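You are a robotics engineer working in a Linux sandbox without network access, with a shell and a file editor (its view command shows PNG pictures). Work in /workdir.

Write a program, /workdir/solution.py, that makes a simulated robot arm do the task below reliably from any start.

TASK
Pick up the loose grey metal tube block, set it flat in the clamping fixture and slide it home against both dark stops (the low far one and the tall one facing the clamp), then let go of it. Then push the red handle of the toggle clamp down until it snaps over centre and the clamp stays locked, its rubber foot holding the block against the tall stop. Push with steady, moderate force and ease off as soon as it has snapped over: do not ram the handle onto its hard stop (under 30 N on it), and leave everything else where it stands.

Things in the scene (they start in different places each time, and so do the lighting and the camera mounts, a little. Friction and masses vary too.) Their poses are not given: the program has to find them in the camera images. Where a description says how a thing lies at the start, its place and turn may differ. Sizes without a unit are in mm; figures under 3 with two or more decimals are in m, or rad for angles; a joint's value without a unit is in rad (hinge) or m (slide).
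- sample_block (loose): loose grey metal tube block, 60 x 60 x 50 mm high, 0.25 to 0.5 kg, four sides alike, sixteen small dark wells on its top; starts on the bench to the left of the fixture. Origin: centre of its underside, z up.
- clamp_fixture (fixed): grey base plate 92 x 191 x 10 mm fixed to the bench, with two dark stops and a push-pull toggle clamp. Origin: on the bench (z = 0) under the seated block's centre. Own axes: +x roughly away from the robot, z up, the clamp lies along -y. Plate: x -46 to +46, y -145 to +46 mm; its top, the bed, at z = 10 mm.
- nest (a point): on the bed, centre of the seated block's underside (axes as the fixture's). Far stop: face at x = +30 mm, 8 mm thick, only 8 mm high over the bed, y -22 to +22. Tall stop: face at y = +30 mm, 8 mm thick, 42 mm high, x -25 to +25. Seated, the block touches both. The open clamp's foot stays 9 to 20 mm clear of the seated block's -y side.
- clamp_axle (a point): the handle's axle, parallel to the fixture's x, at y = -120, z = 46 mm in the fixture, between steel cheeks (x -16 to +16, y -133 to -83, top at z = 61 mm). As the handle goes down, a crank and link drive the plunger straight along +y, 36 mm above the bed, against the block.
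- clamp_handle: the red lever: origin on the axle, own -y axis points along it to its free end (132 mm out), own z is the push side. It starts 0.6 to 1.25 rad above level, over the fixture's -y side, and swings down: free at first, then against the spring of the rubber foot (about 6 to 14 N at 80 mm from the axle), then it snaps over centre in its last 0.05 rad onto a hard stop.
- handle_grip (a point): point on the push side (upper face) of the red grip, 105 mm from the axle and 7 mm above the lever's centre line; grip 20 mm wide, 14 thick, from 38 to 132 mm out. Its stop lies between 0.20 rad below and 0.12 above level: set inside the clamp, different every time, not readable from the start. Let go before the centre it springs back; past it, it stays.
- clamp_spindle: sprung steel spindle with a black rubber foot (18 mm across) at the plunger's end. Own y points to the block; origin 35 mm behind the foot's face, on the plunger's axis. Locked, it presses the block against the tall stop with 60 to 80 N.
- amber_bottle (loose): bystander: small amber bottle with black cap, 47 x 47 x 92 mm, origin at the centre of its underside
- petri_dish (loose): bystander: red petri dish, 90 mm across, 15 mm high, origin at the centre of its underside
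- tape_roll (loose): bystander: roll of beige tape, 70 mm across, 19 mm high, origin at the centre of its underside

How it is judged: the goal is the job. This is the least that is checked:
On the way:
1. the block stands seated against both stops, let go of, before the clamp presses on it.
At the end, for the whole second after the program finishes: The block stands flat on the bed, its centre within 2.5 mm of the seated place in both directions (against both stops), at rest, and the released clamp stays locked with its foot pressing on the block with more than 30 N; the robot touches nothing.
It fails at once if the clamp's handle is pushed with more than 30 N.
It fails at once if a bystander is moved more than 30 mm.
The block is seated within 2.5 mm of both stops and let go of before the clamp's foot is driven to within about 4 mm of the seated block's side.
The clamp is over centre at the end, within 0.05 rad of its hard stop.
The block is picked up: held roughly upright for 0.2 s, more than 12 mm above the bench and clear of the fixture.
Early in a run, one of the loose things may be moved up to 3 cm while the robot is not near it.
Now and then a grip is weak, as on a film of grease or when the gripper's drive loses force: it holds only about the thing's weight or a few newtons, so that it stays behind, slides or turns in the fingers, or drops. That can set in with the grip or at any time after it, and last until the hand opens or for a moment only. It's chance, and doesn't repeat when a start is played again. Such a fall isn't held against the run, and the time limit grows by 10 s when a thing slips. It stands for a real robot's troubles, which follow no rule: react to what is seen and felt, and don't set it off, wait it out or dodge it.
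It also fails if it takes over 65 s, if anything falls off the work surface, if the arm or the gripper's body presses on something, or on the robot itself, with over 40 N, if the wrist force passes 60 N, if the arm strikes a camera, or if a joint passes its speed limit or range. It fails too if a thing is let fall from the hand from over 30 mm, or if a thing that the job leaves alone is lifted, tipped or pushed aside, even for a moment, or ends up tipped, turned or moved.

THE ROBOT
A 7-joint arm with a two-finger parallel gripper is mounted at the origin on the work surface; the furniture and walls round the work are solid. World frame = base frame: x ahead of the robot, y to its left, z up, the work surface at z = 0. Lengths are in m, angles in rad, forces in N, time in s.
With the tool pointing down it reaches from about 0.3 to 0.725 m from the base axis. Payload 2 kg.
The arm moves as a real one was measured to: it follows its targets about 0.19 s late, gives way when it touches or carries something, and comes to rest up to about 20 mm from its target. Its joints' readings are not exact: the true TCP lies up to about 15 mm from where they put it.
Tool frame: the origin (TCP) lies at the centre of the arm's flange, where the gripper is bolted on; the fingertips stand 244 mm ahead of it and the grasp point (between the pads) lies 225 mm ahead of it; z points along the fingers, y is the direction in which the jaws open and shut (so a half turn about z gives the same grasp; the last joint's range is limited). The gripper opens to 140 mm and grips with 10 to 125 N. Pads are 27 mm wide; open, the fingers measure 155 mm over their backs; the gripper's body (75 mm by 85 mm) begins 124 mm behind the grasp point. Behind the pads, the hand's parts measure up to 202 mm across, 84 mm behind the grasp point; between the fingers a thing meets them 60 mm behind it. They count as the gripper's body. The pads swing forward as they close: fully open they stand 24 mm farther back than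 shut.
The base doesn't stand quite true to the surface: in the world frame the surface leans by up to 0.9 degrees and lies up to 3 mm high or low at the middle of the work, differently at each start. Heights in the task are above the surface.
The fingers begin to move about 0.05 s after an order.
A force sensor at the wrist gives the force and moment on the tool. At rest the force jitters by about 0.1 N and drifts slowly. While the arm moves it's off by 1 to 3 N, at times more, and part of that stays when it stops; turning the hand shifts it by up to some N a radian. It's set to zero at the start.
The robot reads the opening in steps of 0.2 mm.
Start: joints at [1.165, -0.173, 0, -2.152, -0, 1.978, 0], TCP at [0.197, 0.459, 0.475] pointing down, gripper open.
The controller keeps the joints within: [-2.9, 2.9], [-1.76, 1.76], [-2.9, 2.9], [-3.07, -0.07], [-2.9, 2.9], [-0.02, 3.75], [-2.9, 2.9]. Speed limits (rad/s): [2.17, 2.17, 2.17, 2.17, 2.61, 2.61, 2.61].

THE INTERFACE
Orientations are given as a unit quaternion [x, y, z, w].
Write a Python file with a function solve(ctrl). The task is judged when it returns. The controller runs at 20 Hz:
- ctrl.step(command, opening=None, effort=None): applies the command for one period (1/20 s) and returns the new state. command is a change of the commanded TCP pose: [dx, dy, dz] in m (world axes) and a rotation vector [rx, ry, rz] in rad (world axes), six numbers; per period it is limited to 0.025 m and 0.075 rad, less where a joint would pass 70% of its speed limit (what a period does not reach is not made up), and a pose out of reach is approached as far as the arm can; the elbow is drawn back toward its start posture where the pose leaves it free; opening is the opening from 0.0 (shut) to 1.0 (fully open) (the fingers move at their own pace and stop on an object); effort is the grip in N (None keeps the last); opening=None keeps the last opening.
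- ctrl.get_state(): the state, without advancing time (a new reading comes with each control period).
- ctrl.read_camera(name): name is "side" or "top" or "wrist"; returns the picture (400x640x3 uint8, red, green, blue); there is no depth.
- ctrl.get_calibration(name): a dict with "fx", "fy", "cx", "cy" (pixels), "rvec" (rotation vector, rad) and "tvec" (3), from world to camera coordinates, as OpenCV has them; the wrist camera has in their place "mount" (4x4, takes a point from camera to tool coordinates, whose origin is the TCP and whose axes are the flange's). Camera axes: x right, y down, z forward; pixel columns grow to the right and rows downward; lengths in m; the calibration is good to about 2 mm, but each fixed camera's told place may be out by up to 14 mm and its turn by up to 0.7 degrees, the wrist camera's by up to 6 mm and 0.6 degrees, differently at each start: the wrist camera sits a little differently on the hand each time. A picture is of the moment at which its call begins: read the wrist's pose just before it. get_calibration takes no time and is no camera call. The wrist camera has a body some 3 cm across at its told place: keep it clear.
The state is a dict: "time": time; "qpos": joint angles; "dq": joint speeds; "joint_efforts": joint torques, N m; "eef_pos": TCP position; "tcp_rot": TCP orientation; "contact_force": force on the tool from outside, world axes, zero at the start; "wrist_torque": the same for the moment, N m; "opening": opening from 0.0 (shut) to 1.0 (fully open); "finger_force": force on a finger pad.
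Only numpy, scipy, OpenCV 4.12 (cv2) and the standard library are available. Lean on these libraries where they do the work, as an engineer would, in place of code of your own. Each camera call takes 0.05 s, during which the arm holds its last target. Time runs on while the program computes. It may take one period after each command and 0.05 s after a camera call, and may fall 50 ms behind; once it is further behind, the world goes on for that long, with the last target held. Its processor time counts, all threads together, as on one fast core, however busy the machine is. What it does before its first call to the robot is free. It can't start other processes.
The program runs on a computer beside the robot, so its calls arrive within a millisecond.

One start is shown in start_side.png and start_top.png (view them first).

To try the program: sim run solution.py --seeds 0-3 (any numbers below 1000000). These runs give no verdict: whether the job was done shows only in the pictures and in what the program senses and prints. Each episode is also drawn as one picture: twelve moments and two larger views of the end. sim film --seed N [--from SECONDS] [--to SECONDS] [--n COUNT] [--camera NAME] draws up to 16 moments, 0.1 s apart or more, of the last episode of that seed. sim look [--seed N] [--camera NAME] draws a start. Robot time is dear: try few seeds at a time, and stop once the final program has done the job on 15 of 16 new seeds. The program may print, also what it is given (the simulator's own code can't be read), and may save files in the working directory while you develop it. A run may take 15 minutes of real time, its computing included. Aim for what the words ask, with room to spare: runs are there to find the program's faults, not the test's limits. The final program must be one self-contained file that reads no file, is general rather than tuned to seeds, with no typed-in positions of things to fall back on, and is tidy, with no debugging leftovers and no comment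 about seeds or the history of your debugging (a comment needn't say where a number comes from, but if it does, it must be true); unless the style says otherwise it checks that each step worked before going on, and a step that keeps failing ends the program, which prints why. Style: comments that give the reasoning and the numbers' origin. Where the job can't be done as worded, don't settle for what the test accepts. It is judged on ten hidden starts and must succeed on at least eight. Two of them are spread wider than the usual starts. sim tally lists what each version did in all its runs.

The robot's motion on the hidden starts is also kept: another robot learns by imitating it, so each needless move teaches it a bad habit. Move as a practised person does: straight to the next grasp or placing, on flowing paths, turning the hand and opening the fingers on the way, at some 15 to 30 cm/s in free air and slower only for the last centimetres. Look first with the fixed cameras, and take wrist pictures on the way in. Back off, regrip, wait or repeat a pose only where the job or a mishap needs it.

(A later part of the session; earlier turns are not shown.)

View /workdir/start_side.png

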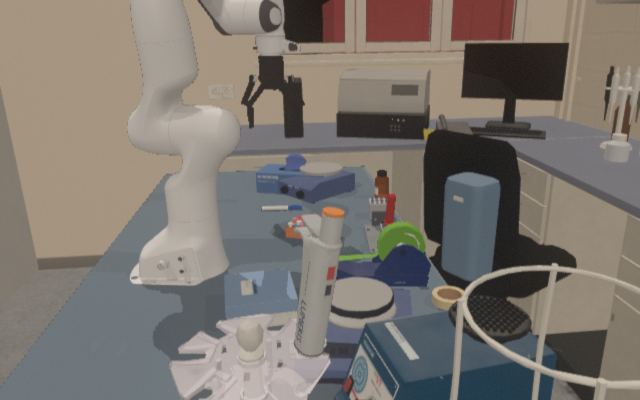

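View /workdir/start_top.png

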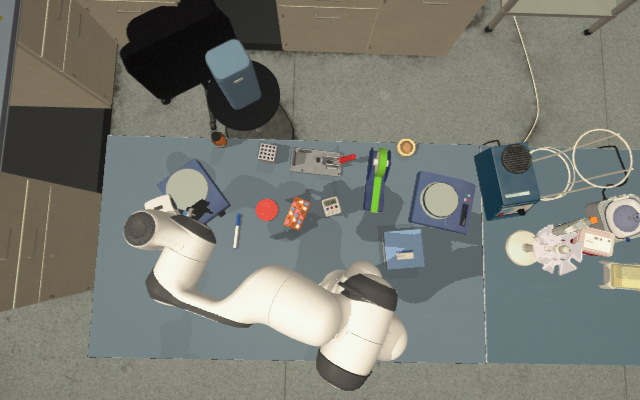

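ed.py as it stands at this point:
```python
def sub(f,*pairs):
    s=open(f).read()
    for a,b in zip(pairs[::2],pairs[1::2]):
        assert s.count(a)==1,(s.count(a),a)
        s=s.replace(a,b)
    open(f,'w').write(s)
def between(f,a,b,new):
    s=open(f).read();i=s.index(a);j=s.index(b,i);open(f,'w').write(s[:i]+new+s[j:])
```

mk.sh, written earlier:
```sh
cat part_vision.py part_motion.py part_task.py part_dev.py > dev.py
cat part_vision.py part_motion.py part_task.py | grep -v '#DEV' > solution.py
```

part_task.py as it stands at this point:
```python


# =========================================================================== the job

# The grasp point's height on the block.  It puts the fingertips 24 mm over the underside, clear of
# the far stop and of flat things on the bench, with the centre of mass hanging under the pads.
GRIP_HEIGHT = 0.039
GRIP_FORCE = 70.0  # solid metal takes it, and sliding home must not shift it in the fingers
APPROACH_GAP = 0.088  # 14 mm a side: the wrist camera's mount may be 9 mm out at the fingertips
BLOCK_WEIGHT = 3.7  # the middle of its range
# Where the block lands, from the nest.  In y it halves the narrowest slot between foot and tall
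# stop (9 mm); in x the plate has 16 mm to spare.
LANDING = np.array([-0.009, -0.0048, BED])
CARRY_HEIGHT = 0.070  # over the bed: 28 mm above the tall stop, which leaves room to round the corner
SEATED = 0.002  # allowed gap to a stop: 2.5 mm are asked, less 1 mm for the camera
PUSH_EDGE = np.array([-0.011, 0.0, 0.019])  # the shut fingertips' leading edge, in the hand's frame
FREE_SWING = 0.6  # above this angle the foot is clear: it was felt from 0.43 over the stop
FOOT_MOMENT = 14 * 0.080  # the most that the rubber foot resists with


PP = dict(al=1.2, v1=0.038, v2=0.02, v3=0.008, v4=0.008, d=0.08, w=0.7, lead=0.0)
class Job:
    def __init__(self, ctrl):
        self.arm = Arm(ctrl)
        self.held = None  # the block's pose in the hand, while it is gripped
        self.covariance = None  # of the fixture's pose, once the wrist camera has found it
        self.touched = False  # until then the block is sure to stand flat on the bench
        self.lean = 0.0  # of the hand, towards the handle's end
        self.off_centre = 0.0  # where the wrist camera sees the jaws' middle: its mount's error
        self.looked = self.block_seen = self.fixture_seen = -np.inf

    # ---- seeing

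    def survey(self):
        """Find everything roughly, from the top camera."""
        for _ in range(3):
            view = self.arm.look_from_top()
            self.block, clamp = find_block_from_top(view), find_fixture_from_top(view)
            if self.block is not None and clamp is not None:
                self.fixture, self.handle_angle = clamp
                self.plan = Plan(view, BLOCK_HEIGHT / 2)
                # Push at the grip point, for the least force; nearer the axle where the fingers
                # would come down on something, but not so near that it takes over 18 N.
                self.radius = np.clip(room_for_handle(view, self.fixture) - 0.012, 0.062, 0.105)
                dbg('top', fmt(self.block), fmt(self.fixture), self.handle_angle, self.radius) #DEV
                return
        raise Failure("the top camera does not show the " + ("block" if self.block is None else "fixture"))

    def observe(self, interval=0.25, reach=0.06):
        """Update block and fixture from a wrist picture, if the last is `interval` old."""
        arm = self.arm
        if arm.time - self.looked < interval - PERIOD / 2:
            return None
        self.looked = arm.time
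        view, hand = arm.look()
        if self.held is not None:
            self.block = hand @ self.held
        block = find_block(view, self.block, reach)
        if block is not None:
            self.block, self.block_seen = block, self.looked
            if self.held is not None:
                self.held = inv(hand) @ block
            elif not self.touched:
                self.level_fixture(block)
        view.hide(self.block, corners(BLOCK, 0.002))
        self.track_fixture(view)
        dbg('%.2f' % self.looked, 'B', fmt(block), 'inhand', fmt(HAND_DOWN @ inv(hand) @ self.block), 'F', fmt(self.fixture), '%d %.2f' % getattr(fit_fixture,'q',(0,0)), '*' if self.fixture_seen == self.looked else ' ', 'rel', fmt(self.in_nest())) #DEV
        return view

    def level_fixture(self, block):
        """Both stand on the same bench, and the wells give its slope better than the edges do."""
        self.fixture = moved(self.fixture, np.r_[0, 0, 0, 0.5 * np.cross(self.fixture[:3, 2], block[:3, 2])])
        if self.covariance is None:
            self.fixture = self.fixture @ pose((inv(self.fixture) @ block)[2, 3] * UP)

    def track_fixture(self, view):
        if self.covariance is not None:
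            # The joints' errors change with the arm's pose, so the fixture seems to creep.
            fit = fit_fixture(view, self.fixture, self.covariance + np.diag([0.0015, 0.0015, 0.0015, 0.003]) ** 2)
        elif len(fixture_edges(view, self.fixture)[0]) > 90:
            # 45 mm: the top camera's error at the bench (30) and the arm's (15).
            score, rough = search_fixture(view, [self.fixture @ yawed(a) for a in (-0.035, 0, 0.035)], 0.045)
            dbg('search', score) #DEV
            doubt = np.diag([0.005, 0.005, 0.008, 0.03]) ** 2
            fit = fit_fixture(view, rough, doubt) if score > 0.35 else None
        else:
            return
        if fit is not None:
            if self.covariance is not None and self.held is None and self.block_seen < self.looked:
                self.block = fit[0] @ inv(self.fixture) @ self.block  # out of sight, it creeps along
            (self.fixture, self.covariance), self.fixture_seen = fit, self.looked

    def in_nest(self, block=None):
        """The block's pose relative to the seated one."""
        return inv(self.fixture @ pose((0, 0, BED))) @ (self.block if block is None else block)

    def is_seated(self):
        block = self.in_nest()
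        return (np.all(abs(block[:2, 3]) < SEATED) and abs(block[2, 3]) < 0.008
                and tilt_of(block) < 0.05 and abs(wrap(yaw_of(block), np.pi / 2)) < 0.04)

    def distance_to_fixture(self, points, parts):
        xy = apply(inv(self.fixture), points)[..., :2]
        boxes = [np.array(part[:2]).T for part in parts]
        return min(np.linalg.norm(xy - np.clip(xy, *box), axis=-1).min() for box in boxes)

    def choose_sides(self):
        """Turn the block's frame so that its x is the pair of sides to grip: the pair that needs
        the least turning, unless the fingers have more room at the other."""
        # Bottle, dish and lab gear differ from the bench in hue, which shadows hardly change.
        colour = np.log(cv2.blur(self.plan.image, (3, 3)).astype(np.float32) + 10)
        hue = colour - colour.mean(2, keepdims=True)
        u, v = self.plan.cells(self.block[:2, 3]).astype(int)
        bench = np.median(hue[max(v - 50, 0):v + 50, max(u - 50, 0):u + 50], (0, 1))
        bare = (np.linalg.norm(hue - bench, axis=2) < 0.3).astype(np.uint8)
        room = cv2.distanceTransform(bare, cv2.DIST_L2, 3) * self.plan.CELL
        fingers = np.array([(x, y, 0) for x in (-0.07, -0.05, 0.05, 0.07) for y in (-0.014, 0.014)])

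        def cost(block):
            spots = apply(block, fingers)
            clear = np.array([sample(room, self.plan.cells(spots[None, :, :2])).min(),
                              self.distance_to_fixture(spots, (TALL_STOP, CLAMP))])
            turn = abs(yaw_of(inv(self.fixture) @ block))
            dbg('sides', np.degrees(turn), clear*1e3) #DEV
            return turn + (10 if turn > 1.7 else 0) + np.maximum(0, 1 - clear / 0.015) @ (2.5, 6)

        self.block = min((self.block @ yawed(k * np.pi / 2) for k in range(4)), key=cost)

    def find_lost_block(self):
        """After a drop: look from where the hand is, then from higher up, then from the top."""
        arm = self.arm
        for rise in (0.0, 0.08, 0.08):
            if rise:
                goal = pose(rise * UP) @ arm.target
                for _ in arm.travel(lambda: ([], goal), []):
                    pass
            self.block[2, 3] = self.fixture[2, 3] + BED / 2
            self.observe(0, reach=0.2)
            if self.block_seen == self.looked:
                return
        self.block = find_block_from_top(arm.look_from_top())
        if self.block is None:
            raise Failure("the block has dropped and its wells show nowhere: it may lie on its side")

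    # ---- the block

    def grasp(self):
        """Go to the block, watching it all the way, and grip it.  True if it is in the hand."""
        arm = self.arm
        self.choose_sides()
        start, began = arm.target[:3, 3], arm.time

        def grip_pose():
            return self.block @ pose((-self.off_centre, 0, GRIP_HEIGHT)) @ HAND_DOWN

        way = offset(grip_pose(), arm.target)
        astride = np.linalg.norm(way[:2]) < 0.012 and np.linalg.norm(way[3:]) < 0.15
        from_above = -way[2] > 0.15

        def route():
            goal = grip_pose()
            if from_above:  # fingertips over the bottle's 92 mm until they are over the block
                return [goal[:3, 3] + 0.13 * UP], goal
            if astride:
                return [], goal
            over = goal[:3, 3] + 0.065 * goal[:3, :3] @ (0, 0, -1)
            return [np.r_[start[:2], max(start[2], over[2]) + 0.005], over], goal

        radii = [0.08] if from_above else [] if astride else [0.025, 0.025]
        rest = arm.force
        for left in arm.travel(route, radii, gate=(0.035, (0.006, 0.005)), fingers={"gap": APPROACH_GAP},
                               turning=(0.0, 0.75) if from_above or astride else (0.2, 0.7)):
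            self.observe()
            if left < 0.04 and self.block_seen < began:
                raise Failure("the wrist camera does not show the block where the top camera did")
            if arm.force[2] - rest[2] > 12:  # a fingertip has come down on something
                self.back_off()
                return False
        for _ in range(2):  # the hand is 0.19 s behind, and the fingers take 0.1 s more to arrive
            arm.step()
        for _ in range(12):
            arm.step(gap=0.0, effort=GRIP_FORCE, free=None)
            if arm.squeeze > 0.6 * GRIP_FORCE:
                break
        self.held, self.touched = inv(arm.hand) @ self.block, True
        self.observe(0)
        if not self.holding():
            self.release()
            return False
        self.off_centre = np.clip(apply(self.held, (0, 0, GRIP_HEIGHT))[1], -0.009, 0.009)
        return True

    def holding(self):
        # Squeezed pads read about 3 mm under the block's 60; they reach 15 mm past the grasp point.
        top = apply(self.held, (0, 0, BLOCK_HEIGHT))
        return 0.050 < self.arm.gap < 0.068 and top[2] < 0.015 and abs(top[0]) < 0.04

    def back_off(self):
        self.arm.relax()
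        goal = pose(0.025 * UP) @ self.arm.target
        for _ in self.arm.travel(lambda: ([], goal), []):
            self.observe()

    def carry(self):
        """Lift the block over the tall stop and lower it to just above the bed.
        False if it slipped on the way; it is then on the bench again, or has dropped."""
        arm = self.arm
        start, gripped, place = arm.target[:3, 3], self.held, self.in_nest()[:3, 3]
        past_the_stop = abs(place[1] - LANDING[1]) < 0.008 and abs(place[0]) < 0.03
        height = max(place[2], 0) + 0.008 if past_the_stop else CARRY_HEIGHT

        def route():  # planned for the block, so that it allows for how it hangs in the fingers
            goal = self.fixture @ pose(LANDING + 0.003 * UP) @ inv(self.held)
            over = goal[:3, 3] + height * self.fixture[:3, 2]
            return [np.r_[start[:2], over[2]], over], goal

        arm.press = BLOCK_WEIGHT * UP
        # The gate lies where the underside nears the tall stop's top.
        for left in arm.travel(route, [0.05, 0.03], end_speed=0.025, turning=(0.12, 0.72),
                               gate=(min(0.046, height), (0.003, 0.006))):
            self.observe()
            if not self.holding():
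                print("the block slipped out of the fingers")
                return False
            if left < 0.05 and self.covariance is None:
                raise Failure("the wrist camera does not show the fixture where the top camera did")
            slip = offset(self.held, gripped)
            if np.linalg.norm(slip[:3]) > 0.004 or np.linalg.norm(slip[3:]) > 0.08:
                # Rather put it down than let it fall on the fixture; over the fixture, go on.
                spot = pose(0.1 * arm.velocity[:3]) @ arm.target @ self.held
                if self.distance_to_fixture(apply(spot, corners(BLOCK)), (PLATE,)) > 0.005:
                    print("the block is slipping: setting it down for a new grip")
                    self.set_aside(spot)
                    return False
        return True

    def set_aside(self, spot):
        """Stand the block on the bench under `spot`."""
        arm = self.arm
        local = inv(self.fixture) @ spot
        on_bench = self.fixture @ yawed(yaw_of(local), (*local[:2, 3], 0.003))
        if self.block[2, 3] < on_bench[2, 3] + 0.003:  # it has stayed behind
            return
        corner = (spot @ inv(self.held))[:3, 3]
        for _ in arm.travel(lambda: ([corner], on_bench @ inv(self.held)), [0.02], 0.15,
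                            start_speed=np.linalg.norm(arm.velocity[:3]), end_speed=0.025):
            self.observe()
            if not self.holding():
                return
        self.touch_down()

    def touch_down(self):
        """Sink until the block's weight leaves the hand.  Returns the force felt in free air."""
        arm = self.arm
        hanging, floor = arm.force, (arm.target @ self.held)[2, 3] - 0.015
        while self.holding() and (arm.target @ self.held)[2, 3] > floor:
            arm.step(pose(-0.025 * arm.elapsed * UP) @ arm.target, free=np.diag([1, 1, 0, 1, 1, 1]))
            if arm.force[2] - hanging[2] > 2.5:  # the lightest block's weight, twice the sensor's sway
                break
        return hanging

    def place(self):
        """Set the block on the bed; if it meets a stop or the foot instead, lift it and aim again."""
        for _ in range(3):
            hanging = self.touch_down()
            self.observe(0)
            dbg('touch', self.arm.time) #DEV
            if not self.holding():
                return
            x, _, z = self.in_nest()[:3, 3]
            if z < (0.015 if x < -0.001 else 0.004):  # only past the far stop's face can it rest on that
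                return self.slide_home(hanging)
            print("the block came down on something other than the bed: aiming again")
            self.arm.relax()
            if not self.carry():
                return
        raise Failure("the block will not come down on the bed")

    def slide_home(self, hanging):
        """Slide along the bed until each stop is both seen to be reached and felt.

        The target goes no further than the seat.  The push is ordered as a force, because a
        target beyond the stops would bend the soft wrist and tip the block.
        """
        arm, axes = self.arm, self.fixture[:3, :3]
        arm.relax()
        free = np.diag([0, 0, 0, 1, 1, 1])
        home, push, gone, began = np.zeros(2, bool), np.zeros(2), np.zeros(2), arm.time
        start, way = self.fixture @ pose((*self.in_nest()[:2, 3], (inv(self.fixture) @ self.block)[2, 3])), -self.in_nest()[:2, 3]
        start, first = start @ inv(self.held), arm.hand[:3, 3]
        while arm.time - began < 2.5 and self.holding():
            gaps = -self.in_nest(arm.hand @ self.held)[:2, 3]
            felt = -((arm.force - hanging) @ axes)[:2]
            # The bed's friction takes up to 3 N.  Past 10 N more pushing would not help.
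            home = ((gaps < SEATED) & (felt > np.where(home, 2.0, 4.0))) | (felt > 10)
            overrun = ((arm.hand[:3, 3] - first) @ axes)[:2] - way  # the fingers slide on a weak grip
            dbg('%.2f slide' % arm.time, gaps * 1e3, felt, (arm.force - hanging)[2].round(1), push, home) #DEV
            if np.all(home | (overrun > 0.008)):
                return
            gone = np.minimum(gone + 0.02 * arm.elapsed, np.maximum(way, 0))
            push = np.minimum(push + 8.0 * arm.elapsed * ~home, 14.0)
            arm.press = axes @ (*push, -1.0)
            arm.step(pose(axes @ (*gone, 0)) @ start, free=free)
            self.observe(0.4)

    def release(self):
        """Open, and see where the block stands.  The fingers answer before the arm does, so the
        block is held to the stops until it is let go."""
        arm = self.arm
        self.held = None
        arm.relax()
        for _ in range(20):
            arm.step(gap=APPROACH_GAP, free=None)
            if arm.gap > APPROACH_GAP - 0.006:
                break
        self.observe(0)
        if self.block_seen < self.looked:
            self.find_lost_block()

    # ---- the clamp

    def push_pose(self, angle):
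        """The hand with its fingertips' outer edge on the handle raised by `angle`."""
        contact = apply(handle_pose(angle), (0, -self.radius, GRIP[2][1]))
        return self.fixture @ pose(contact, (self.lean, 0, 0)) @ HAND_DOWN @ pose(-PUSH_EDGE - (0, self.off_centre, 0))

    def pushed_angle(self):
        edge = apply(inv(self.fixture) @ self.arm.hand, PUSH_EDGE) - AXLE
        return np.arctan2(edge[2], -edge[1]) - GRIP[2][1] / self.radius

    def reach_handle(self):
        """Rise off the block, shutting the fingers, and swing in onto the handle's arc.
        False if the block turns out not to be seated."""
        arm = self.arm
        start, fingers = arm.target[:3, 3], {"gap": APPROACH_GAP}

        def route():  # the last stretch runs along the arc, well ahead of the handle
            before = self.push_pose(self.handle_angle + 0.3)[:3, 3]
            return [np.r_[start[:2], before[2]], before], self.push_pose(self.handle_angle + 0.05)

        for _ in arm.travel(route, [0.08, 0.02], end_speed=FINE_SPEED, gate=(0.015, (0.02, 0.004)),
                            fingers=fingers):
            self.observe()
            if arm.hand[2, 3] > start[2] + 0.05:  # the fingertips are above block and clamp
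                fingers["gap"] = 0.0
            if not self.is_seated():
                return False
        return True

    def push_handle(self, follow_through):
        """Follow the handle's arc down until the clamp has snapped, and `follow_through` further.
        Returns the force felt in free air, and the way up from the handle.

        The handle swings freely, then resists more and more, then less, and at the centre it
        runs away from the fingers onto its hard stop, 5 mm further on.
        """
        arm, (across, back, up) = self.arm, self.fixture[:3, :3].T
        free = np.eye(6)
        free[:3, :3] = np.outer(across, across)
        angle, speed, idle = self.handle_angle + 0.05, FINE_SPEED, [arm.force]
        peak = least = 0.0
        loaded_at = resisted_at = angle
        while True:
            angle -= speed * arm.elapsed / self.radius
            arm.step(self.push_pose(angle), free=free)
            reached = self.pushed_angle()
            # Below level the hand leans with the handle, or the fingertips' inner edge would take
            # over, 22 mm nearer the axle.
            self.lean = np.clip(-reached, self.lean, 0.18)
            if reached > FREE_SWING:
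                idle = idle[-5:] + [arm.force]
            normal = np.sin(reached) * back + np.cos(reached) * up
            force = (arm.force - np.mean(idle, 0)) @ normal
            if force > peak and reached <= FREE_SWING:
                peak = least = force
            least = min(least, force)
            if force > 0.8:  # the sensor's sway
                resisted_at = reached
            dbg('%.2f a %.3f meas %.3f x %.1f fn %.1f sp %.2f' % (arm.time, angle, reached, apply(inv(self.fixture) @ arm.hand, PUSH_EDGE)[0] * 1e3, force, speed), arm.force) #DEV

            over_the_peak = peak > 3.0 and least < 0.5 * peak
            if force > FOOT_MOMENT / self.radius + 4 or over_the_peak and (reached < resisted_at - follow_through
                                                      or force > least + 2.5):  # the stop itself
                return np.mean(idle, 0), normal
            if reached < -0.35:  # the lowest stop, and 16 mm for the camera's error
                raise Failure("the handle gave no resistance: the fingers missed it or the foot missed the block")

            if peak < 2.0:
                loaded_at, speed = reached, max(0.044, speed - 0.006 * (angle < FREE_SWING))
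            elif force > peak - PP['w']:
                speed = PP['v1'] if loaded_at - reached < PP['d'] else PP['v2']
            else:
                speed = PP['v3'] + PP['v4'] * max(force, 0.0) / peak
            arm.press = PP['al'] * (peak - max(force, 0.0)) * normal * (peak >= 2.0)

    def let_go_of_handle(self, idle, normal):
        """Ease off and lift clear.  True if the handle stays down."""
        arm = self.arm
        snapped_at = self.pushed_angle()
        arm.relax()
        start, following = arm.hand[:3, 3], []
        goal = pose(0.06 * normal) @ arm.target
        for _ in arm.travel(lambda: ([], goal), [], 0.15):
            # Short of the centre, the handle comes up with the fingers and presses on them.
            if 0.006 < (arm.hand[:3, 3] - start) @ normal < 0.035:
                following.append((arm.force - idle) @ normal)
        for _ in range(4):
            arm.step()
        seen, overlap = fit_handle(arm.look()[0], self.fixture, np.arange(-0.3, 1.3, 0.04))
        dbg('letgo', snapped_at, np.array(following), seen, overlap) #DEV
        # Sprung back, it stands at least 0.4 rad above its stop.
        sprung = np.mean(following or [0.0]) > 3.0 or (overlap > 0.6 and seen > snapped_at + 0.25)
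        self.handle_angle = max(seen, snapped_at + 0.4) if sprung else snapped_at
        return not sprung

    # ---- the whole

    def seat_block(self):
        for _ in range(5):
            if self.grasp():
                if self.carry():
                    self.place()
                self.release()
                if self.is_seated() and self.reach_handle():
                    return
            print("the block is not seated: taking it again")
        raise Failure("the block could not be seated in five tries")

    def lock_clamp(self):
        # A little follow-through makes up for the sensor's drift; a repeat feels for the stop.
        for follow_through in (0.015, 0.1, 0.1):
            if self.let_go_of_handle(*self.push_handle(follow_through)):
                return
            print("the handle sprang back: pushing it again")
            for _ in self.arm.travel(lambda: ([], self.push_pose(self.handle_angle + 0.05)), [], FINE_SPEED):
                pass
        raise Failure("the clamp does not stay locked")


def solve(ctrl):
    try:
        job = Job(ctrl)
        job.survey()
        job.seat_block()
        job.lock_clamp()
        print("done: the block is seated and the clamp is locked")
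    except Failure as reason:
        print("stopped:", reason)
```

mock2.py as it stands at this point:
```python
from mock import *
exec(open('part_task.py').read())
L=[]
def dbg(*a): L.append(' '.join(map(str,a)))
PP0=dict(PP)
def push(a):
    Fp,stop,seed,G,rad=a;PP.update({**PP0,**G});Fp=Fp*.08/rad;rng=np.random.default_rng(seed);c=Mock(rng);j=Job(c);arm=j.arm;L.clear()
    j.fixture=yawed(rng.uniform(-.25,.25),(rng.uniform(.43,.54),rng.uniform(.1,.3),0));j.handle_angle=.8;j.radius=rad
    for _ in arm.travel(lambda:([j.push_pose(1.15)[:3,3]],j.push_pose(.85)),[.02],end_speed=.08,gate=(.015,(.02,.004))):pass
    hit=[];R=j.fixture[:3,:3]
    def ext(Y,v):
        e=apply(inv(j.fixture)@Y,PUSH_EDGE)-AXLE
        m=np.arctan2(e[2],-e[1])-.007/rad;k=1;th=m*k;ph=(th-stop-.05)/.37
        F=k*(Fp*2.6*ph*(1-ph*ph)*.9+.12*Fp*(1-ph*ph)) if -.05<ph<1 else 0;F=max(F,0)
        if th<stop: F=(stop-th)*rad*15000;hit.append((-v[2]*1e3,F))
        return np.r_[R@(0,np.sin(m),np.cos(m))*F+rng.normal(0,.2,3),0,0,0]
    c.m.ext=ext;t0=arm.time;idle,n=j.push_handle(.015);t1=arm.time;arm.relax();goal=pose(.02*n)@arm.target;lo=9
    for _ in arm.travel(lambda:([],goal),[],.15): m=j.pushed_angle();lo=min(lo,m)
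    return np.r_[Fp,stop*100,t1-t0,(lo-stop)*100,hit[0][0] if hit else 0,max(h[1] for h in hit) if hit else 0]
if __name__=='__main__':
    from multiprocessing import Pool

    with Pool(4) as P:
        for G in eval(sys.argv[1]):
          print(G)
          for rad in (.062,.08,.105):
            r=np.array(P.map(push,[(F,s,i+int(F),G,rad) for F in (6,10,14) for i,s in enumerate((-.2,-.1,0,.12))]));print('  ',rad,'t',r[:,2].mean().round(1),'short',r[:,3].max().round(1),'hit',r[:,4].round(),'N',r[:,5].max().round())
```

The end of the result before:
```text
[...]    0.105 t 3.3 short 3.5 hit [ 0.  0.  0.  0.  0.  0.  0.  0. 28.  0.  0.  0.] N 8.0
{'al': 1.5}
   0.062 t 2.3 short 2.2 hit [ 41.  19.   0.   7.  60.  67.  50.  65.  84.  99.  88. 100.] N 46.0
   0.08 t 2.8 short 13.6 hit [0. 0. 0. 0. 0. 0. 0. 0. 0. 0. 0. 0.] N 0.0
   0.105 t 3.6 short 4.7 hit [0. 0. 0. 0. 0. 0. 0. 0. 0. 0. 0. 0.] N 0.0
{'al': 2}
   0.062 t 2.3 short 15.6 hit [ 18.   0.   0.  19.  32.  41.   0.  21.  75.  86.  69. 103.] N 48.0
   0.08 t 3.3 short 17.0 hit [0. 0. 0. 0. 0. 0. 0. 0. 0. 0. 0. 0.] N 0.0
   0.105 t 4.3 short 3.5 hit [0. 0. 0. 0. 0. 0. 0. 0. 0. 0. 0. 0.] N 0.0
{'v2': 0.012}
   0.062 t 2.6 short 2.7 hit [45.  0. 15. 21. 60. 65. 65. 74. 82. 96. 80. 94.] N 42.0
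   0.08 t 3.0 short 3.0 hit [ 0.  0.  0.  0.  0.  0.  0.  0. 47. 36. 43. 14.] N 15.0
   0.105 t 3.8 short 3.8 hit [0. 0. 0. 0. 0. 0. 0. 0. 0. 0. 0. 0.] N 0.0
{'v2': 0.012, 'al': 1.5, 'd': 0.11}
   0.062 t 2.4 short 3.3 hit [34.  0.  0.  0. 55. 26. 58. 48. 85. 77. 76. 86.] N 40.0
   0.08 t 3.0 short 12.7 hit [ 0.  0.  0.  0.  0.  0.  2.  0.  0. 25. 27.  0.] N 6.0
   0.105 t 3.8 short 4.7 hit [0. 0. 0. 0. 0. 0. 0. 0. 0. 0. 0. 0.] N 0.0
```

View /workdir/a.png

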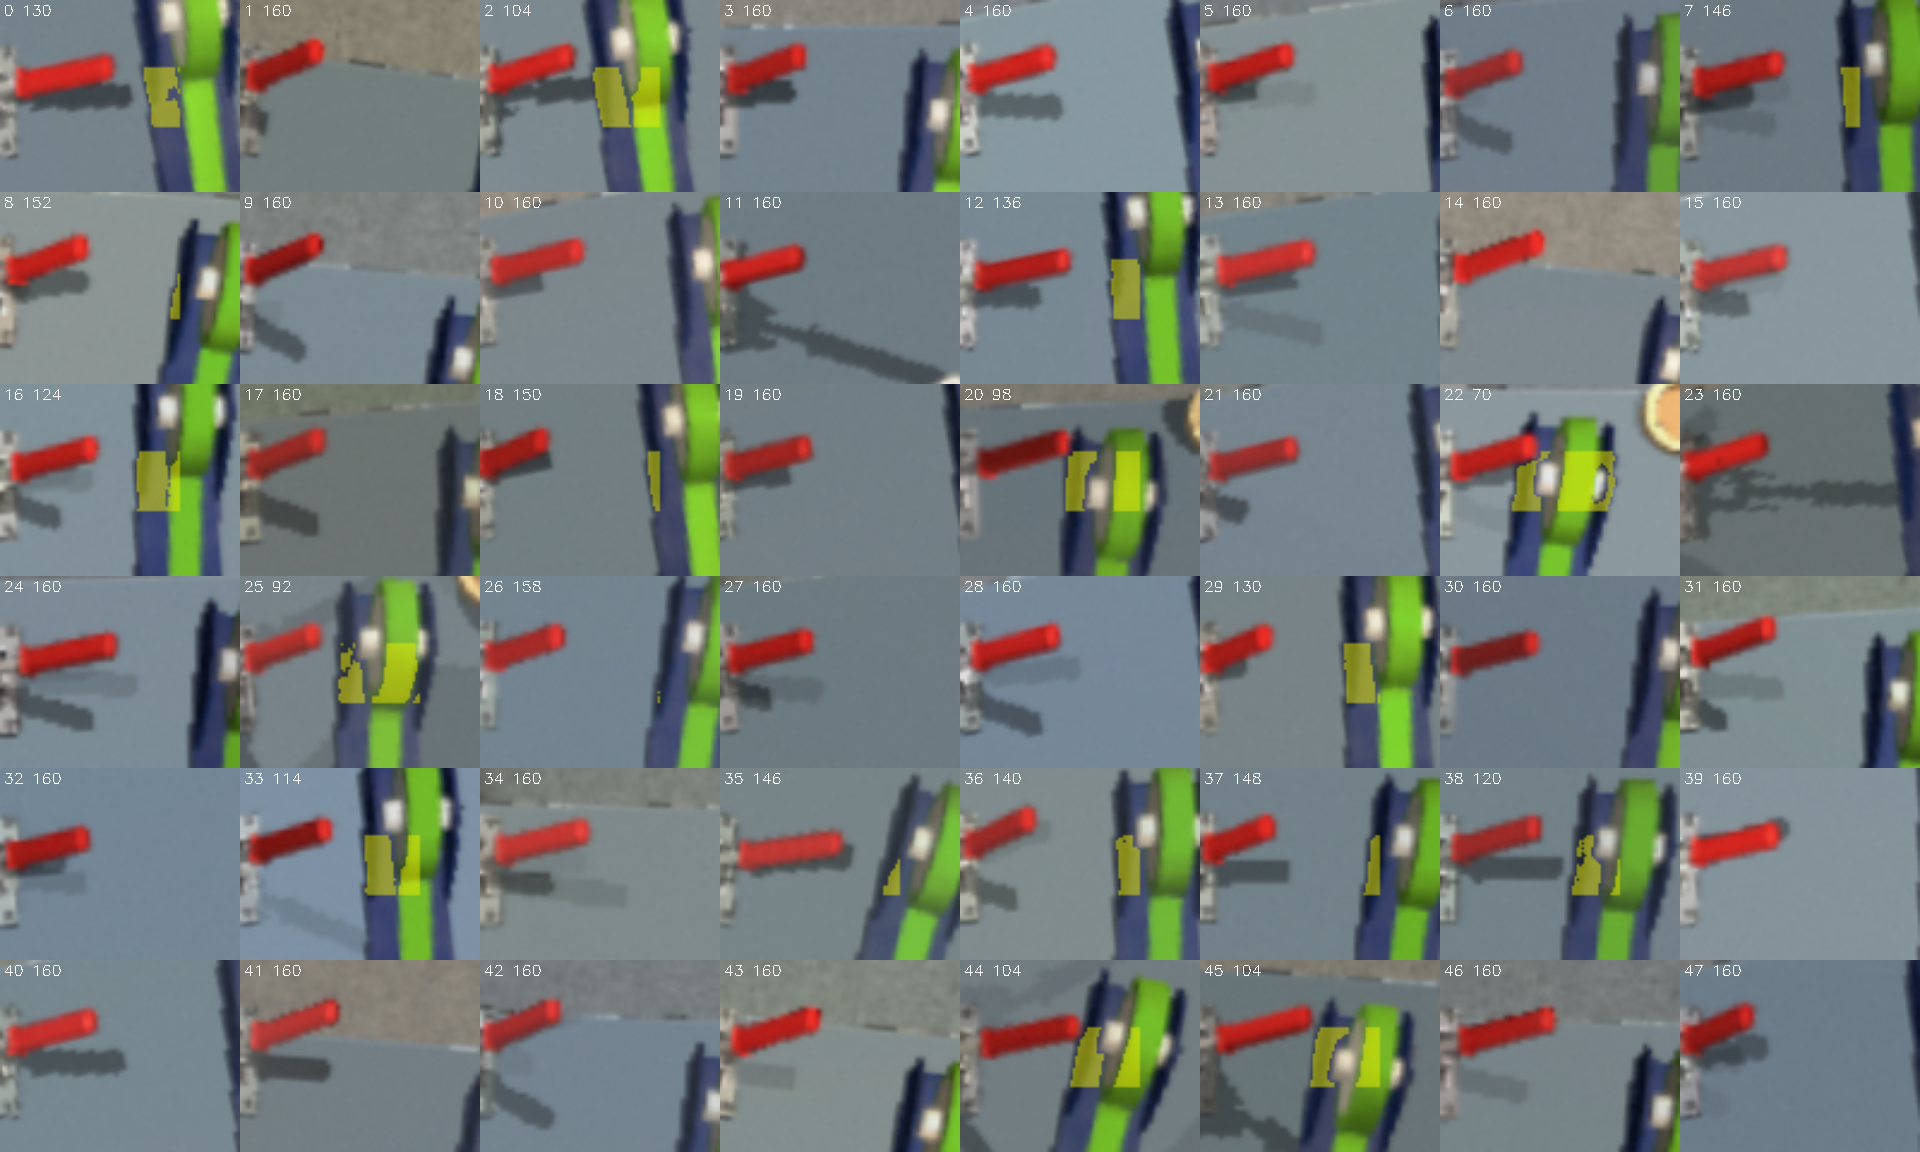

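```bash
cd /workdir; sed -i 's/al=1.2, v1=0.038, v2=0.02/al=1.3, v1=0.038, v2=0.012/' part_task.py; sh mk.sh; sim run dev.py --seeds 22,25; for f in d/run_9_*.txt d/run_10_*.txt; do head -1 $f; grep -E 'meas|letgo' $f | awk '$5<0.62'; done
```

```text
seed 22: ran (14.42 s, 0.28 s of it while the program computed)
  peaks (forces smoothed over 0.04 s; joint_speed as a share of its limit): {'wrist_N': 11.73, 'joint_speed': 0.53}
  printed:
    done: the block is seated and the clamp is locked
    d/run_10_9759 end 13.12
seed 25: ran (14.77 s, 0.23 s of it while the program computed)
  peaks (forces smoothed over 0.04 s; joint_speed as a share of its limit): {'wrist_N': 10.09, 'joint_speed': 0.56}
  printed:
    done: the block is seated and the clamp is locked
    d/run_9_6371 end 13.47
seed 22 drawn, picture: /workdir/pics/film_13_22.png
seed 25 drawn, picture: /workdir/pics/film_13_25.png
2 run
top [454. 256.   0.] [0. 0.] 20.0 [452.3 115.2  -0. ] [0. 0.] -6.0 1.2000000000000006 0.08200000000000006
8.62 a 0.409 meas 0.595 x -3.9 fn -0.1 sp 0.06 [-0.8  1.1  0.9]
8.68 a 0.378 meas 0.552 x -3.9 fn 0.6 sp 0.05 [-0.2  1.   1.7]
8.72 a 0.351 meas 0.516 x -3.8 fn 2.6 sp 0.04 [-0.7  1.6  3.8]
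8.78 a 0.328 meas 0.489 x -3.8 fn 3.7 sp 0.04 [-1.3  2.   4.7]
8.82 a 0.305 meas 0.472 x -3.7 fn 4.5 sp 0.04 [-1.3  3.   5.1]
8.88 a 0.298 meas 0.459 x -3.8 fn 5.0 sp 0.01 [-1.   3.5  5.3]
8.93 a 0.290 meas 0.450 x -3.7 fn 5.5 sp 0.01 [-1.5  2.2  6.5]
8.97 a 0.283 meas 0.445 x -3.7 fn 5.5 sp 0.01 [-1.8  2.6  6.4]
9.03 a 0.276 meas 0.443 x -3.7 fn 6.0 sp 0.01 [-1.9  2.6  6.9]
9.07 a 0.268 meas 0.442 x -3.7 fn 6.1 sp 0.01 [-1.5  2.4  7.1]
9.12 a 0.261 meas 0.440 x -3.8 fn 6.2 sp 0.01 [-1.3  2.7  7.1]
9.18 a 0.254 meas 0.438 x -3.8 fn 6.3 sp 0.01 [-1.5  2.8  7.1]
9.22 a 0.246 meas 0.434 x -3.8 fn 6.3 sp 0.01 [-1.5  3.   7. ]
9.28 a 0.239 meas 0.429 x -3.7 fn 6.2 sp 0.01 [-1.5  3.1  6.8]
9.32 a 0.232 meas 0.423 x -3.7 fn 6.4 sp 0.01 [-1.6  3.   7.1]
9.38 a 0.224 meas 0.417 x -3.7 fn 6.6 sp 0.01 [-1.7  3.3  7.3]
9.43 a 0.217 meas 0.411 x -3.7 fn 6.8 sp 0.01 [-2.2  2.8  7.6]
9.47 a 0.210 meas 0.404 x -3.7 fn 7.0 sp 0.01 [-2.3  2.9  7.8]
9.53 a 0.202 meas 0.398 x -3.7 fn 7.0 sp 0.01 [-2.7  2.7  7.9]
9.57 a 0.195 meas 0.391 x -3.7 fn 6.9 sp 0.01 [-2.6  2.7  7.8]
9.62 a 0.188 meas 0.384 x -3.7 fn 7.1 sp 0.01 [-2.5  2.9  7.9]
9.68 a 0.180 meas 0.377 x -3.7 fn 7.1 sp 0.01 [-2.4  3.3  7.7]
9.72 a 0.173 meas 0.370 x -3.7 fn 7.6 sp 0.01 [-2.7  2.3  8.7]
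9.78 a 0.166 meas 0.364 x -3.7 fn 7.1 sp 0.01 [-2.4  2.8  7.9]
9.82 a 0.159 meas 0.358 x -3.7 fn 7.1 sp 0.01 [-2.4  2.5  8. ]
9.88 a 0.151 meas 0.352 x -3.7 fn 7.1 sp 0.01 [-2.5  2.4  8. ]
9.93 a 0.144 meas 0.347 x -3.7 fn 7.0 sp 0.01 [-2.6  2.2  7.9]
9.97 a 0.137 meas 0.341 x -3.7 fn 7.2 sp 0.01 [-2.6  2.6  8.1]
10.03 a 0.129 meas 0.336 x -3.7 fn 7.3 sp 0.01 [-2.8  2.8  8.1]
10.07 a 0.122 meas 0.330 x -3.7 fn 7.5 sp 0.01 [-2.9  2.5  8.4]
10.12 a 0.115 meas 0.322 x -3.7 fn 7.2 sp 0.01 [-2.8  2.3  8.1]
10.18 a 0.107 meas 0.313 x -3.7 fn 7.0 sp 0.01 [-2.6  2.3  7.9]
10.22 a 0.100 meas 0.302 x -3.8 fn 6.9 sp 0.01 [-2.6  2.3  7.8]
10.28 a 0.093 meas 0.291 x -3.8 fn 6.8 sp 0.01 [-2.4  2.6  7.5]
10.32 a 0.083 meas 0.280 x -3.8 fn 6.3 sp 0.02 [-2.6  1.9  7.3]
10.38 a 0.074 meas 0.270 x -3.7 fn 5.8 sp 0.01 [-2.5  1.8  6.7]
10.43 a 0.066 meas 0.260 x -3.7 fn 5.7 sp 0.01 [-3.   1.3  6.7]
10.47 a 0.057 meas 0.250 x -3.7 fn 5.5 sp 0.01 [-2.9  1.7  6.4]
10.53 a 0.049 meas 0.241 x -3.7 fn 5.0 sp 0.01 [-3.2  1.2  6. ]
10.57 a 0.041 meas 0.232 x -3.7 fn 4.8 sp 0.01 [-3.3  1.   5.8]
10.62 a 0.033 meas 0.224 x -3.7 fn 4.1 sp 0.01 [-2.9  0.7  5.2]
10.68 a 0.025 meas 0.216 x -3.7 fn 3.9 sp 0.01 [-3.   1.   4.9]
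10.72 a 0.018 meas 0.208 x -3.7 fn 3.6 sp 0.01 [-3.1  1.   4.6]
10.78 a 0.011 meas 0.202 x -3.7 fn 3.4 sp 0.01 [-3.1  1.2  4.2]
10.82 a 0.004 meas 0.198 x -3.7 fn 3.7 sp 0.01 [-3.5  0.5  4.8]
10.88 a -0.004 meas 0.195 x -3.6 fn 3.3 sp 0.01 [-3.4  0.8  4.2]
10.93 a -0.011 meas 0.191 x -3.6 fn 3.5 sp 0.01 [-3.3  0.7  4.4]
10.97 a -0.018 meas 0.188 x -3.6 fn 3.2 sp 0.01 [-3.2  0.6  4.1]
11.03 a -0.025 meas 0.182 x -3.6 fn 3.0 sp 0.01 [-3.6  0.7  3.9]
11.07 a -0.031 meas 0.175 x -3.6 fn 2.6 sp 0.01 [-3.3  0.5  3.5]
11.12 a -0.038 meas 0.167 x -3.6 fn 2.3 sp 0.01 [-3.2  0.8  3.2]
11.18 a -0.044 meas 0.159 x -3.4 fn 1.9 sp 0.01 [-2.9  0.6  2.8]
11.22 a -0.050 meas 0.151 x -2.9 fn 1.6 sp 0.01 [-2.1  0.5  2.5]
11.28 a -0.056 meas 0.145 x -2.2 fn 1.1 sp 0.01 [-2.   0.6  1.9]
11.32 a -0.062 meas 0.141 x -1.4 fn 0.6 sp 0.01 [-1.8  0.5  1.4]
11.38 a -0.067 meas 0.138 x -1.1 fn 0.7 sp 0.01 [-1.3 -0.   1.7]
11.43 a -0.073 meas 0.137 x -1.1 fn 0.3 sp 0.01 [-1.3  0.3  1.2]
11.47 a -0.078 meas 0.137 x -1.1 fn 0.2 sp 0.01 [-0.8  0.4  1.1]
11.53 a -0.083 meas 0.138 x -1.1 fn 0.0 sp 0.01 [-0.8 -0.3  1. ]
11.57 a -0.088 meas 0.138 x -1.1 fn -0.2 sp 0.01 [-0.6 -0.2  0.8]
11.62 a -0.092 meas 0.138 x -1.1 fn -0.1 sp 0.01 [-0.3 -0.1  0.9]
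11.68 a -0.097 meas 0.139 x -1.1 fn -0.2 sp 0.01 [-0.4  0.1  0.7]
11.72 a -0.102 meas 0.139 x -1.1 fn -0.2 sp 0.01 [-0.3  0.1  0.7]
11.78 a -0.107 meas 0.139 x -1.1 fn -0.5 sp 0.01 [-0.2 -0.   0.5]
11.82 a -0.112 meas 0.139 x -1.1 fn -0.3 sp 0.01 [-0.   0.1  0.6]
11.88 a -0.117 meas 0.139 x -1.1 fn -0.1 sp 0.01 [-0.2  0.2  0.8]
11.93 a -0.122 meas 0.139 x -1.1 fn -0.5 sp 0.01 [-0.1 -0.1  0.4]
11.97 a -0.127 meas 0.139 x -1.1 fn -0.4 sp 0.01 [-0.2 -0.   0.5]
12.03 a -0.131 meas 0.139 x -1.1 fn -0.6 sp 0.01 [-0.2 -0.2  0.3]
12.07 a -0.136 meas 0.138 x -1.2 fn 0.2 sp 0.01 [-0.1  0.   1.1]
12.12 a -0.141 meas 0.138 x -1.2 fn 0.3 sp 0.01 [-0.2  0.   1.2]
12.18 a -0.146 meas 0.137 x -1.2 fn 0.1 sp 0.01 [-0.2 -0.2  1.1]
12.22 a -0.151 meas 0.137 x -1.2 fn 0.5 sp 0.01 [-0.2 -0.   1.4]
12.28 a -0.157 meas 0.136 x -1.3 fn 0.5 sp 0.01 [ 0.2 -0.1  1.5]
12.32 a -0.162 meas 0.134 x -1.3 fn 0.1 sp 0.01 [ 0.5 -0.1  1.1]
12.38 a -0.167 meas 0.132 x -1.4 fn 0.2 sp 0.01 [ 0.6 -0.5  1.2]
12.43 a -0.172 meas 0.128 x -1.4 fn -0.0 sp 0.01 [ 0.5 -0.4  0.9]
letgo 0.127816950965844 [-1.5 -1.2 -0.7 -0.8 -1.2] -0.26 0.5250379362670713
top [404. 308.   0.] [0. 0.] 35.0 [463.3  94.9  -0. ] [0. 0.] 0.0 1.0500000000000007 0.06400000000000004
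8.72 a 0.358 meas 0.607 x 0.5 fn 0.4 sp 0.05 [-0.4  1.7  1.3]
8.78 a 0.323 meas 0.549 x 0.5 fn 0.5 sp 0.04 [-0.4  2.1  1.2]
8.82 a 0.289 meas 0.502 x 0.5 fn 3.0 sp 0.04 [-0.1  3.8  3.1]
8.88 a 0.259 meas 0.476 x 0.7 fn 5.9 sp 0.04 [-1.7  2.3  7.2]
8.93 a 0.230 meas 0.464 x 0.6 fn 6.6 sp 0.04 [-2.   3.8  7.1]
8.97 a 0.220 meas 0.461 x 0.7 fn 7.1 sp 0.01 [-2.2  3.8  7.6]
9.03 a 0.211 meas 0.460 x 0.7 fn 7.5 sp 0.01 [-2.4  3.9  8.1]
9.07 a 0.202 meas 0.458 x 0.7 fn 7.4 sp 0.01 [-2.3  4.   7.9]
9.12 a 0.192 meas 0.456 x 0.7 fn 8.0 sp 0.01 [-2.5  3.7  8.6]
9.18 a 0.183 meas 0.453 x 0.7 fn 7.8 sp 0.01 [-2.6  4.4  8.1]
9.22 a 0.173 meas 0.450 x 0.7 fn 8.0 sp 0.01 [-2.6  3.8  8.7]
9.28 a 0.164 meas 0.445 x 0.7 fn 8.0 sp 0.01 [-2.5  3.9  8.6]
9.32 a 0.155 meas 0.440 x 0.7 fn 8.4 sp 0.01 [-2.6  3.9  9.1]
9.38 a 0.145 meas 0.434 x 0.7 fn 8.7 sp 0.01 [-2.6  3.7  9.4]
9.43 a 0.136 meas 0.429 x 0.7 fn 8.9 sp 0.01 [-2.8  3.4  9.8]
9.47 a 0.127 meas 0.423 x 0.7 fn 9.2 sp 0.01 [-2.6  3.7  9.9]
9.53 a 0.117 meas 0.417 x 0.7 fn 9.2 sp 0.01 [-2.7  3.9  9.9]
9.57 a 0.108 meas 0.410 x 0.7 fn 9.4 sp 0.01 [-2.7  4.2  9.9]
9.62 a 0.098 meas 0.404 x 0.7 fn 9.7 sp 0.01 [-3.3  3.5 10.5]
9.68 a 0.089 meas 0.397 x 0.7 fn 9.7 sp 0.01 [-3.3  3.9 10.4]
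9.72 a 0.080 meas 0.390 x 0.7 fn 9.9 sp 0.01 [-3.6  3.6 10.7]
9.78 a 0.070 meas 0.383 x 0.7 fn 10.0 sp 0.01 [-3.4  3.9 10.7]
9.82 a 0.061 meas 0.376 x 0.7 fn 10.1 sp 0.01 [-3.7  3.6 10.9]
9.88 a 0.052 meas 0.369 x 0.7 fn 10.1 sp 0.01 [-3.6  3.8 10.8]
9.93 a 0.042 meas 0.361 x 0.7 fn 9.8 sp 0.01 [-3.4  3.8 10.5]
9.97 a 0.033 meas 0.352 x 0.7 fn 10.0 sp 0.01 [-3.3  3.4 10.8]
10.03 a 0.023 meas 0.343 x 0.8 fn 9.8 sp 0.01 [-3.3  3.1 10.7]
10.07 a 0.014 meas 0.334 x 0.8 fn 9.7 sp 0.01 [-3.4  2.8 10.7]
10.12 a 0.005 meas 0.323 x 0.7 fn 9.6 sp 0.01 [-3.2  3.1 10.4]
10.18 a -0.005 meas 0.311 x 0.7 fn 9.3 sp 0.01 [-3.2  3.6 10. ]
10.22 a -0.017 meas 0.298 x 0.7 fn 9.0 sp 0.02 [-3.5  2.8  9.9]
10.28 a -0.029 meas 0.284 x 0.7 fn 8.1 sp 0.02 [-3.4  2.3  9.1]
10.32 a -0.040 meas 0.269 x 0.7 fn 8.0 sp 0.01 [-3.4  1.9  9.1]
10.38 a -0.051 meas 0.253 x 0.7 fn 6.6 sp 0.01 [-3.4  1.9  7.5]
10.43 a -0.061 meas 0.237 x 0.7 fn 6.1 sp 0.01 [-3.5  1.7  7. ]
10.47 a -0.071 meas 0.220 x 0.7 fn 5.1 sp 0.01 [-3.2  1.9  6. ]
10.53 a -0.081 meas 0.205 x 0.8 fn 3.8 sp 0.01 [-3.3  1.3  4.8]
10.57 a -0.089 meas 0.193 x 0.9 fn 3.1 sp 0.01 [-3.4  0.8  4.1]
10.62 a -0.097 meas 0.182 x 1.3 fn 2.0 sp 0.01 [-2.9  0.6  3. ]
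10.68 a -0.105 meas 0.178 x 2.3 fn 1.5 sp 0.01 [-2.5  0.5  2.6]
10.72 a -0.112 meas 0.180 x 3.9 fn 1.0 sp 0.01 [-0.9  0.1  2.1]
10.78 a -0.119 meas 0.185 x 5.6 fn 1.4 sp 0.01 [-1.2 -0.1  2.7]
10.82 a -0.126 meas 0.186 x 5.9 fn 1.8 sp 0.01 [-1.9 -0.3  3. ]
10.88 a -0.133 meas 0.187 x 6.0 fn 1.7 sp 0.01 [-1.9 -0.4  3. ]
10.93 a -0.141 meas 0.186 x 6.0 fn 1.5 sp 0.01 [-1.9 -0.1  2.7]
10.97 a -0.148 meas 0.187 x 6.0 fn 1.5 sp 0.01 [-1.9 -0.2  2.8]
11.03 a -0.155 meas 0.186 x 6.0 fn 1.5 sp 0.01 [-1.8 -0.1  2.7]
11.07 a -0.162 meas 0.187 x 6.0 fn 1.6 sp 0.01 [-1.8 -0.1  2.8]
11.12 a -0.169 meas 0.187 x 6.0 fn 1.4 sp 0.01 [-1.8  0.   2.6]
11.18 a -0.177 meas 0.187 x 6.0 fn 1.4 sp 0.01 [-1.7  0.   2.5]
11.22 a -0.184 meas 0.187 x 6.0 fn 1.5 sp 0.01 [-1.7  0.1  2.6]
11.28 a -0.191 meas 0.187 x 6.0 fn 1.4 sp 0.01 [-1.8 -0.2  2.6]
11.32 a -0.198 meas 0.187 x 6.0 fn 1.3 sp 0.01 [-1.7 -0.1  2.5]
11.38 a -0.205 meas 0.187 x 6.0 fn 1.3 sp 0.01 [-1.8 -0.2  2.5]
11.43 a -0.212 meas 0.187 x 6.0 fn 1.3 sp 0.01 [-1.7 -0.   2.5]
11.47 a -0.219 meas 0.187 x 6.0 fn 1.3 sp 0.01 [-1.8 -0.   2.5]
11.53 a -0.226 meas 0.187 x 6.0 fn 1.6 sp 0.01 [-1.8 -0.1  2.8]
11.57 a -0.233 meas 0.186 x 5.9 fn 1.7 sp 0.01 [-1.7 -0.2  2.9]
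11.62 a -0.241 meas 0.186 x 5.9 fn 2.1 sp 0.01 [-1.8 -0.1  3.3]
11.68 a -0.248 meas 0.186 x 5.9 fn 2.7 sp 0.01 [-1.9 -0.1  3.9]
11.72 a -0.256 meas 0.185 x 5.9 fn 3.2 sp 0.01 [-1.6 -0.4  4.5]
11.78 a -0.264 meas 0.183 x 5.8 fn 3.0 sp 0.01 [-1.1 -0.3  4.3]
11.82 a -0.272 meas 0.178 x 5.6 fn 2.9 sp 0.01 [ 0.3 -0.3  4.2]
11.88 a -0.280 meas 0.169 x 5.2 fn 2.1 sp 0.01 [ 1.8 -0.8  3.4]
11.93 a -0.288 meas 0.159 x 4.9 fn 1.8 sp 0.01 [ 1.9 -0.5  3. ]
11.97 a -0.295 meas 0.148 x 4.5 fn 1.1 sp 0.01 [ 1.2 -0.8  2.3]
12.03 a -0.302 meas 0.136 x 4.0 fn 0.1 sp 0.01 [ 0.6 -0.7  1.3]
12.07 a -0.308 meas 0.123 x 3.5 fn -0.8 sp 0.01 [-0.6 -0.6  0.3]
letgo 0.12265926497864528 [-1.9 -2.  -1.4 -0.5 -0.6] 0.9399999999999993 0.5050237969328397
```

```bash
cd /workdir; python3 - <<'E'
from ed import *
between('part_task.py',"    def push_handle(","    def let_go_of",'''    def push_handle(self, follow_through):
        """Follow the handle's arc down until the clamp has snapped, and `follow_through` further.
        Returns whether it snapped (or else met something solid), and the force felt in free air.

        The handle swings freely, then resists more and more, then less, and at the centre it
        runs away from the fingers onto its hard stop, 0.05 rad further on.
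        """
        arm, across = self.arm, self.fixture[:3, 0]
        free = np.eye(6)
        free[:3, :3] = np.outer(across, across)
        angle, speed, idle = self.handle_angle + 0.05, FINE_SPEED, [arm.force]
        peak = least = borne = 0.0
        loaded_at = resisted_at = angle
        recent = deque([(self.pushed_angle(), 0.0)], 4)
        while True:
            angle -= speed * arm.elapsed / self.radius
            arm.step(self.push_pose(angle + borne / ARM_STIFFNESS / self.radius), free=free)
            reached = self.pushed_angle()
            if reached > FREE_SWING:
                idle = idle[-5:] + [arm.force]
            force = max(0.0, (arm.force - np.mean(idle, 0)) @ self.push_normal())
            if force > peak and reached <= FREE_SWING:
                peak = least = force
            least = min(least, force)
            if force > 0.8:  # the sensor's sway
                resisted_at = reached
            dbg('%.2f a %.3f meas %.3f x %.1f fn %.1f sp %.3f' % (arm.time, angle, reached, apply(inv(self.fixture) @ arm.hand, PUSH_EDGE)[0] * 1e3, force, speed), arm.force) #DEV

            snapped = peak > 3.0 and least < 0.4 * peak and (
                reached < resisted_at - follow_through or force > least + 3.0)  # or the stop itself
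            if snapped or force > FOOT_MOMENT / self.radius + 4.0:
                return snapped, np.mean(idle, 0)
            if reached < -0.2 - 0.016 / self.radius:  # the lowest stop, and the camera's error
                raise Failure("the handle gave no resistance: the fingers missed it or the foot missed the block")

            # Below level the hand leans with the handle, or the fingertips' inner edge would take
            # over, 22 mm nearer the axle.
            self.lean = np.clip(-reached, self.lean, 0.18)
            recent.append((reached, force))
            advanced, fallen = np.subtract(recent[0], recent[-1])
            if peak < 2.0:
                loaded_at, speed = reached, max(0.044, speed - 0.006 * (angle < FREE_SWING))
                continue
            elif force > peak - PP['w']:
                speed = PP['v1'] if loaded_at - reached < PP['d'] else PP['v2']
            else:
                speed = PP['v3'] + PP['v4'] * force / peak
            speed *= (self.radius / 0.105) ** PP['p']
            if advanced * self.radius < 0.0006:
                speed = max(speed, PP['vs'])
            borne += PP['f'] * (peak - borne)
            arm.press = (PP['al'] * (peak - force) + PP['lead'] * max(fallen - 0.3, 0.0) - borne) * self.push_normal()

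    def push_normal(self):
        """Out of the handle's upper face, where the fingers now are."""
        return (self.fixture @ handle_pose(self.pushed_angle()))[:3, 2]

''')
between('part_task.py',"PP = dict","class Job","ARM_STIFFNESS = 850.0\nPP = dict(al=1.0, v1=0.038, v2=0.018, v3=0.008, v4=0.006, d=0.1, w=0.7, lead=1.0, vs=0.02, p=1, f=0.2)\n")
sub('mock2.py',"idle,n=j.push_handle(.015)","ok,idle=j.push_handle(.015);n=j.push_normal()","(lo-stop)*100","(lo-stop)*100+100*(not ok)","(.062,.08,.105)","(.064,.08,.105)")
E
python3 mock2.py "[{},dict(lead=0),dict(lead=2),dict(lead=3),dict(al=1.15),dict(p=2),dict(f=0),dict(f=.1),dict(p=2,lead=2,v2=.022,v3=.01),dict(vs=.012)]"
```

```text
{}
   0.064 t 2.4 short 10.8 hit [24. 25. 21. 38. 44. 47.  0.  0. 35. 52.  0. 44.] N 15.0
   0.08 t 2.8 short 10.6 hit [ 0.  0.  0.  0.  0.  4.  0. 11. 24. 44.  0. 22.] N 12.0
   0.105 t 3.1 short 4.0 hit [0. 0. 0. 0. 0. 0. 0. 0. 0. 0. 0. 0.] N 0.0
{'lead': 0}
   0.064 t 2.3 short 3.6 hit [ 0.  0.  0. 25. 39.  8. 53. 57. 81. 95. 73. 78.] N 30.0
   0.08 t 2.6 short 3.8 hit [23.  0.  0. 18.  0. 41.  0.  0.  0. 34. 42. 23.] N 13.0
   0.105 t 3.0 short 3.7 hit [ 0.  0.  0.  0.  0.  0.  0.  0. 30.  7. 13.  0.] N 7.0
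{'lead': 2}
   0.064 t 2.4 short 22.0 hit [ 12.  30.  19.  22.  42.  67.   0.   0.   0. 163.   0.   0.] N 59.0
   0.08 t 2.7 short 16.2 hit [ 0.  0. 18.  0.  0.  0.  0. 39.  0. 49.  0.  0.] N 12.0
   0.105 t 3.1 short 4.4 hit [ 0.  0.  0.  0.  0. 28.  0.  0.  0. 30.  0.  4.] N 9.0
{'lead': 3}
   0.064 t 2.3 short 100.8 hit [  0.   0.   0.  14.   0.  77.   0. 103.   0.   0.   0.   0.] N 34.0
   0.08 t 2.8 short 101.0 hit [  0.  30.  21.   0.  36.   0.   0.   0.   0.  41. 116.   0.] N 35.0
   0.105 t 3.1 short 13.7 hit [ 0.  0.  0.  0.  0. 30. 30. 30.  0.  0.  0.  0.] N 6.0
{'al': 1.15}
   0.064 t 2.4 short 15.2 hit [20. 25. 19. 30. 46. 37.  0.  0. 40. 34.  0. 31.] N 16.0
   0.08 t 2.8 short 13.2 hit [ 0.  0.  0.  0.  0.  0.  0.  0.  0. 26.  0. 11.] N 6.0
   0.105 t 3.2 short 4.6 hit [ 0.  0.  0.  0. 22.  0.  0.  0.  0.  0.  0.  0.] N 7.0
{'p': 2}
   0.064 t 3.0 short 11.6 hit [ 0.  0.  0.  0. 36. 45. 41. 41.  0. 79. 70. 46.] N 23.0
   0.08 t 3.2 short 8.5 hit [ 0.  0.  0.  0. 13. 45. 11.  0.  0. 15.  0.  0.] N 14.0
   0.105 t 3.1 short 4.0 hit [0. 0. 0. 0. 0. 0. 0. 0. 0. 0. 0. 0.] N 0.0
{'f': 0}
   0.064 t 2.9 short 15.5 hit [ 0.  0. 44. 26. 42.  0.  0. 53.  0. 78.  0. 42.] N 27.0
   0.08 t 3.1 short 0.1 hit [16. 21.  0. 11. 23. 32. 29. 26. 15. 35. 40. 19.] N 14.0
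   0.105 t 3.3 short 4.0 hit [ 0.  0.  0.  0. 29.  0.  0.  0. 27. 17.  0.  2.] N 9.0
{'f': 0.1}
   0.064 t 2.4 short 14.5 hit [ 0. 26. 29. 33.  0.  0.  0.  0. 36. 70.  0. 64.] N 19.0
   0.08 t 2.8 short 11.1 hit [ 0.  0.  0.  0.  0. 25. 25. 25. 26.  0.  0. 40.] N 10.0
   0.105 t 3.0 short 3.8 hit [0. 0. 0. 0. 0. 0. 0. 0. 0. 0. 0. 0.] N 0.0
{'p': 2, 'lead': 2, 'v2': 0.022, 'v3': 0.01}
   0.064 t 2.8 short 28.0 hit [ 0. 43.  0.  0.  0.  0. 60. 64. 49. 88. 56.  0.] N 24.0
   0.08 t 3.1 short 100.3 hit [  0.   0.  21.   0.  35.   0.   0.   0.   0. 100.   0.   0.] N 26.0
   0.105 t 2.9 short 7.5 hit [ 0.  0.  0.  0.  0.  0.  0.  0. 46.  0.  0.  0.] N 18.0
{'vs': 0.012}
   0.064 t 2.5 short 14.3 hit [ 0.  0.  0.  0. 39.  0.  0.  0. 13. 47.  0. 58.] N 15.0
   0.08 t 2.9 short 10.7 hit [0. 0. 0. 0. 0. 0. 0. 0. 0. 0. 0. 0.] N 0.0
   0.105 t 3.2 short 4.0 hit [0. 0. 0. 0. 0. 0. 0. 0. 0. 0. 0. 0.] N 0.0
```

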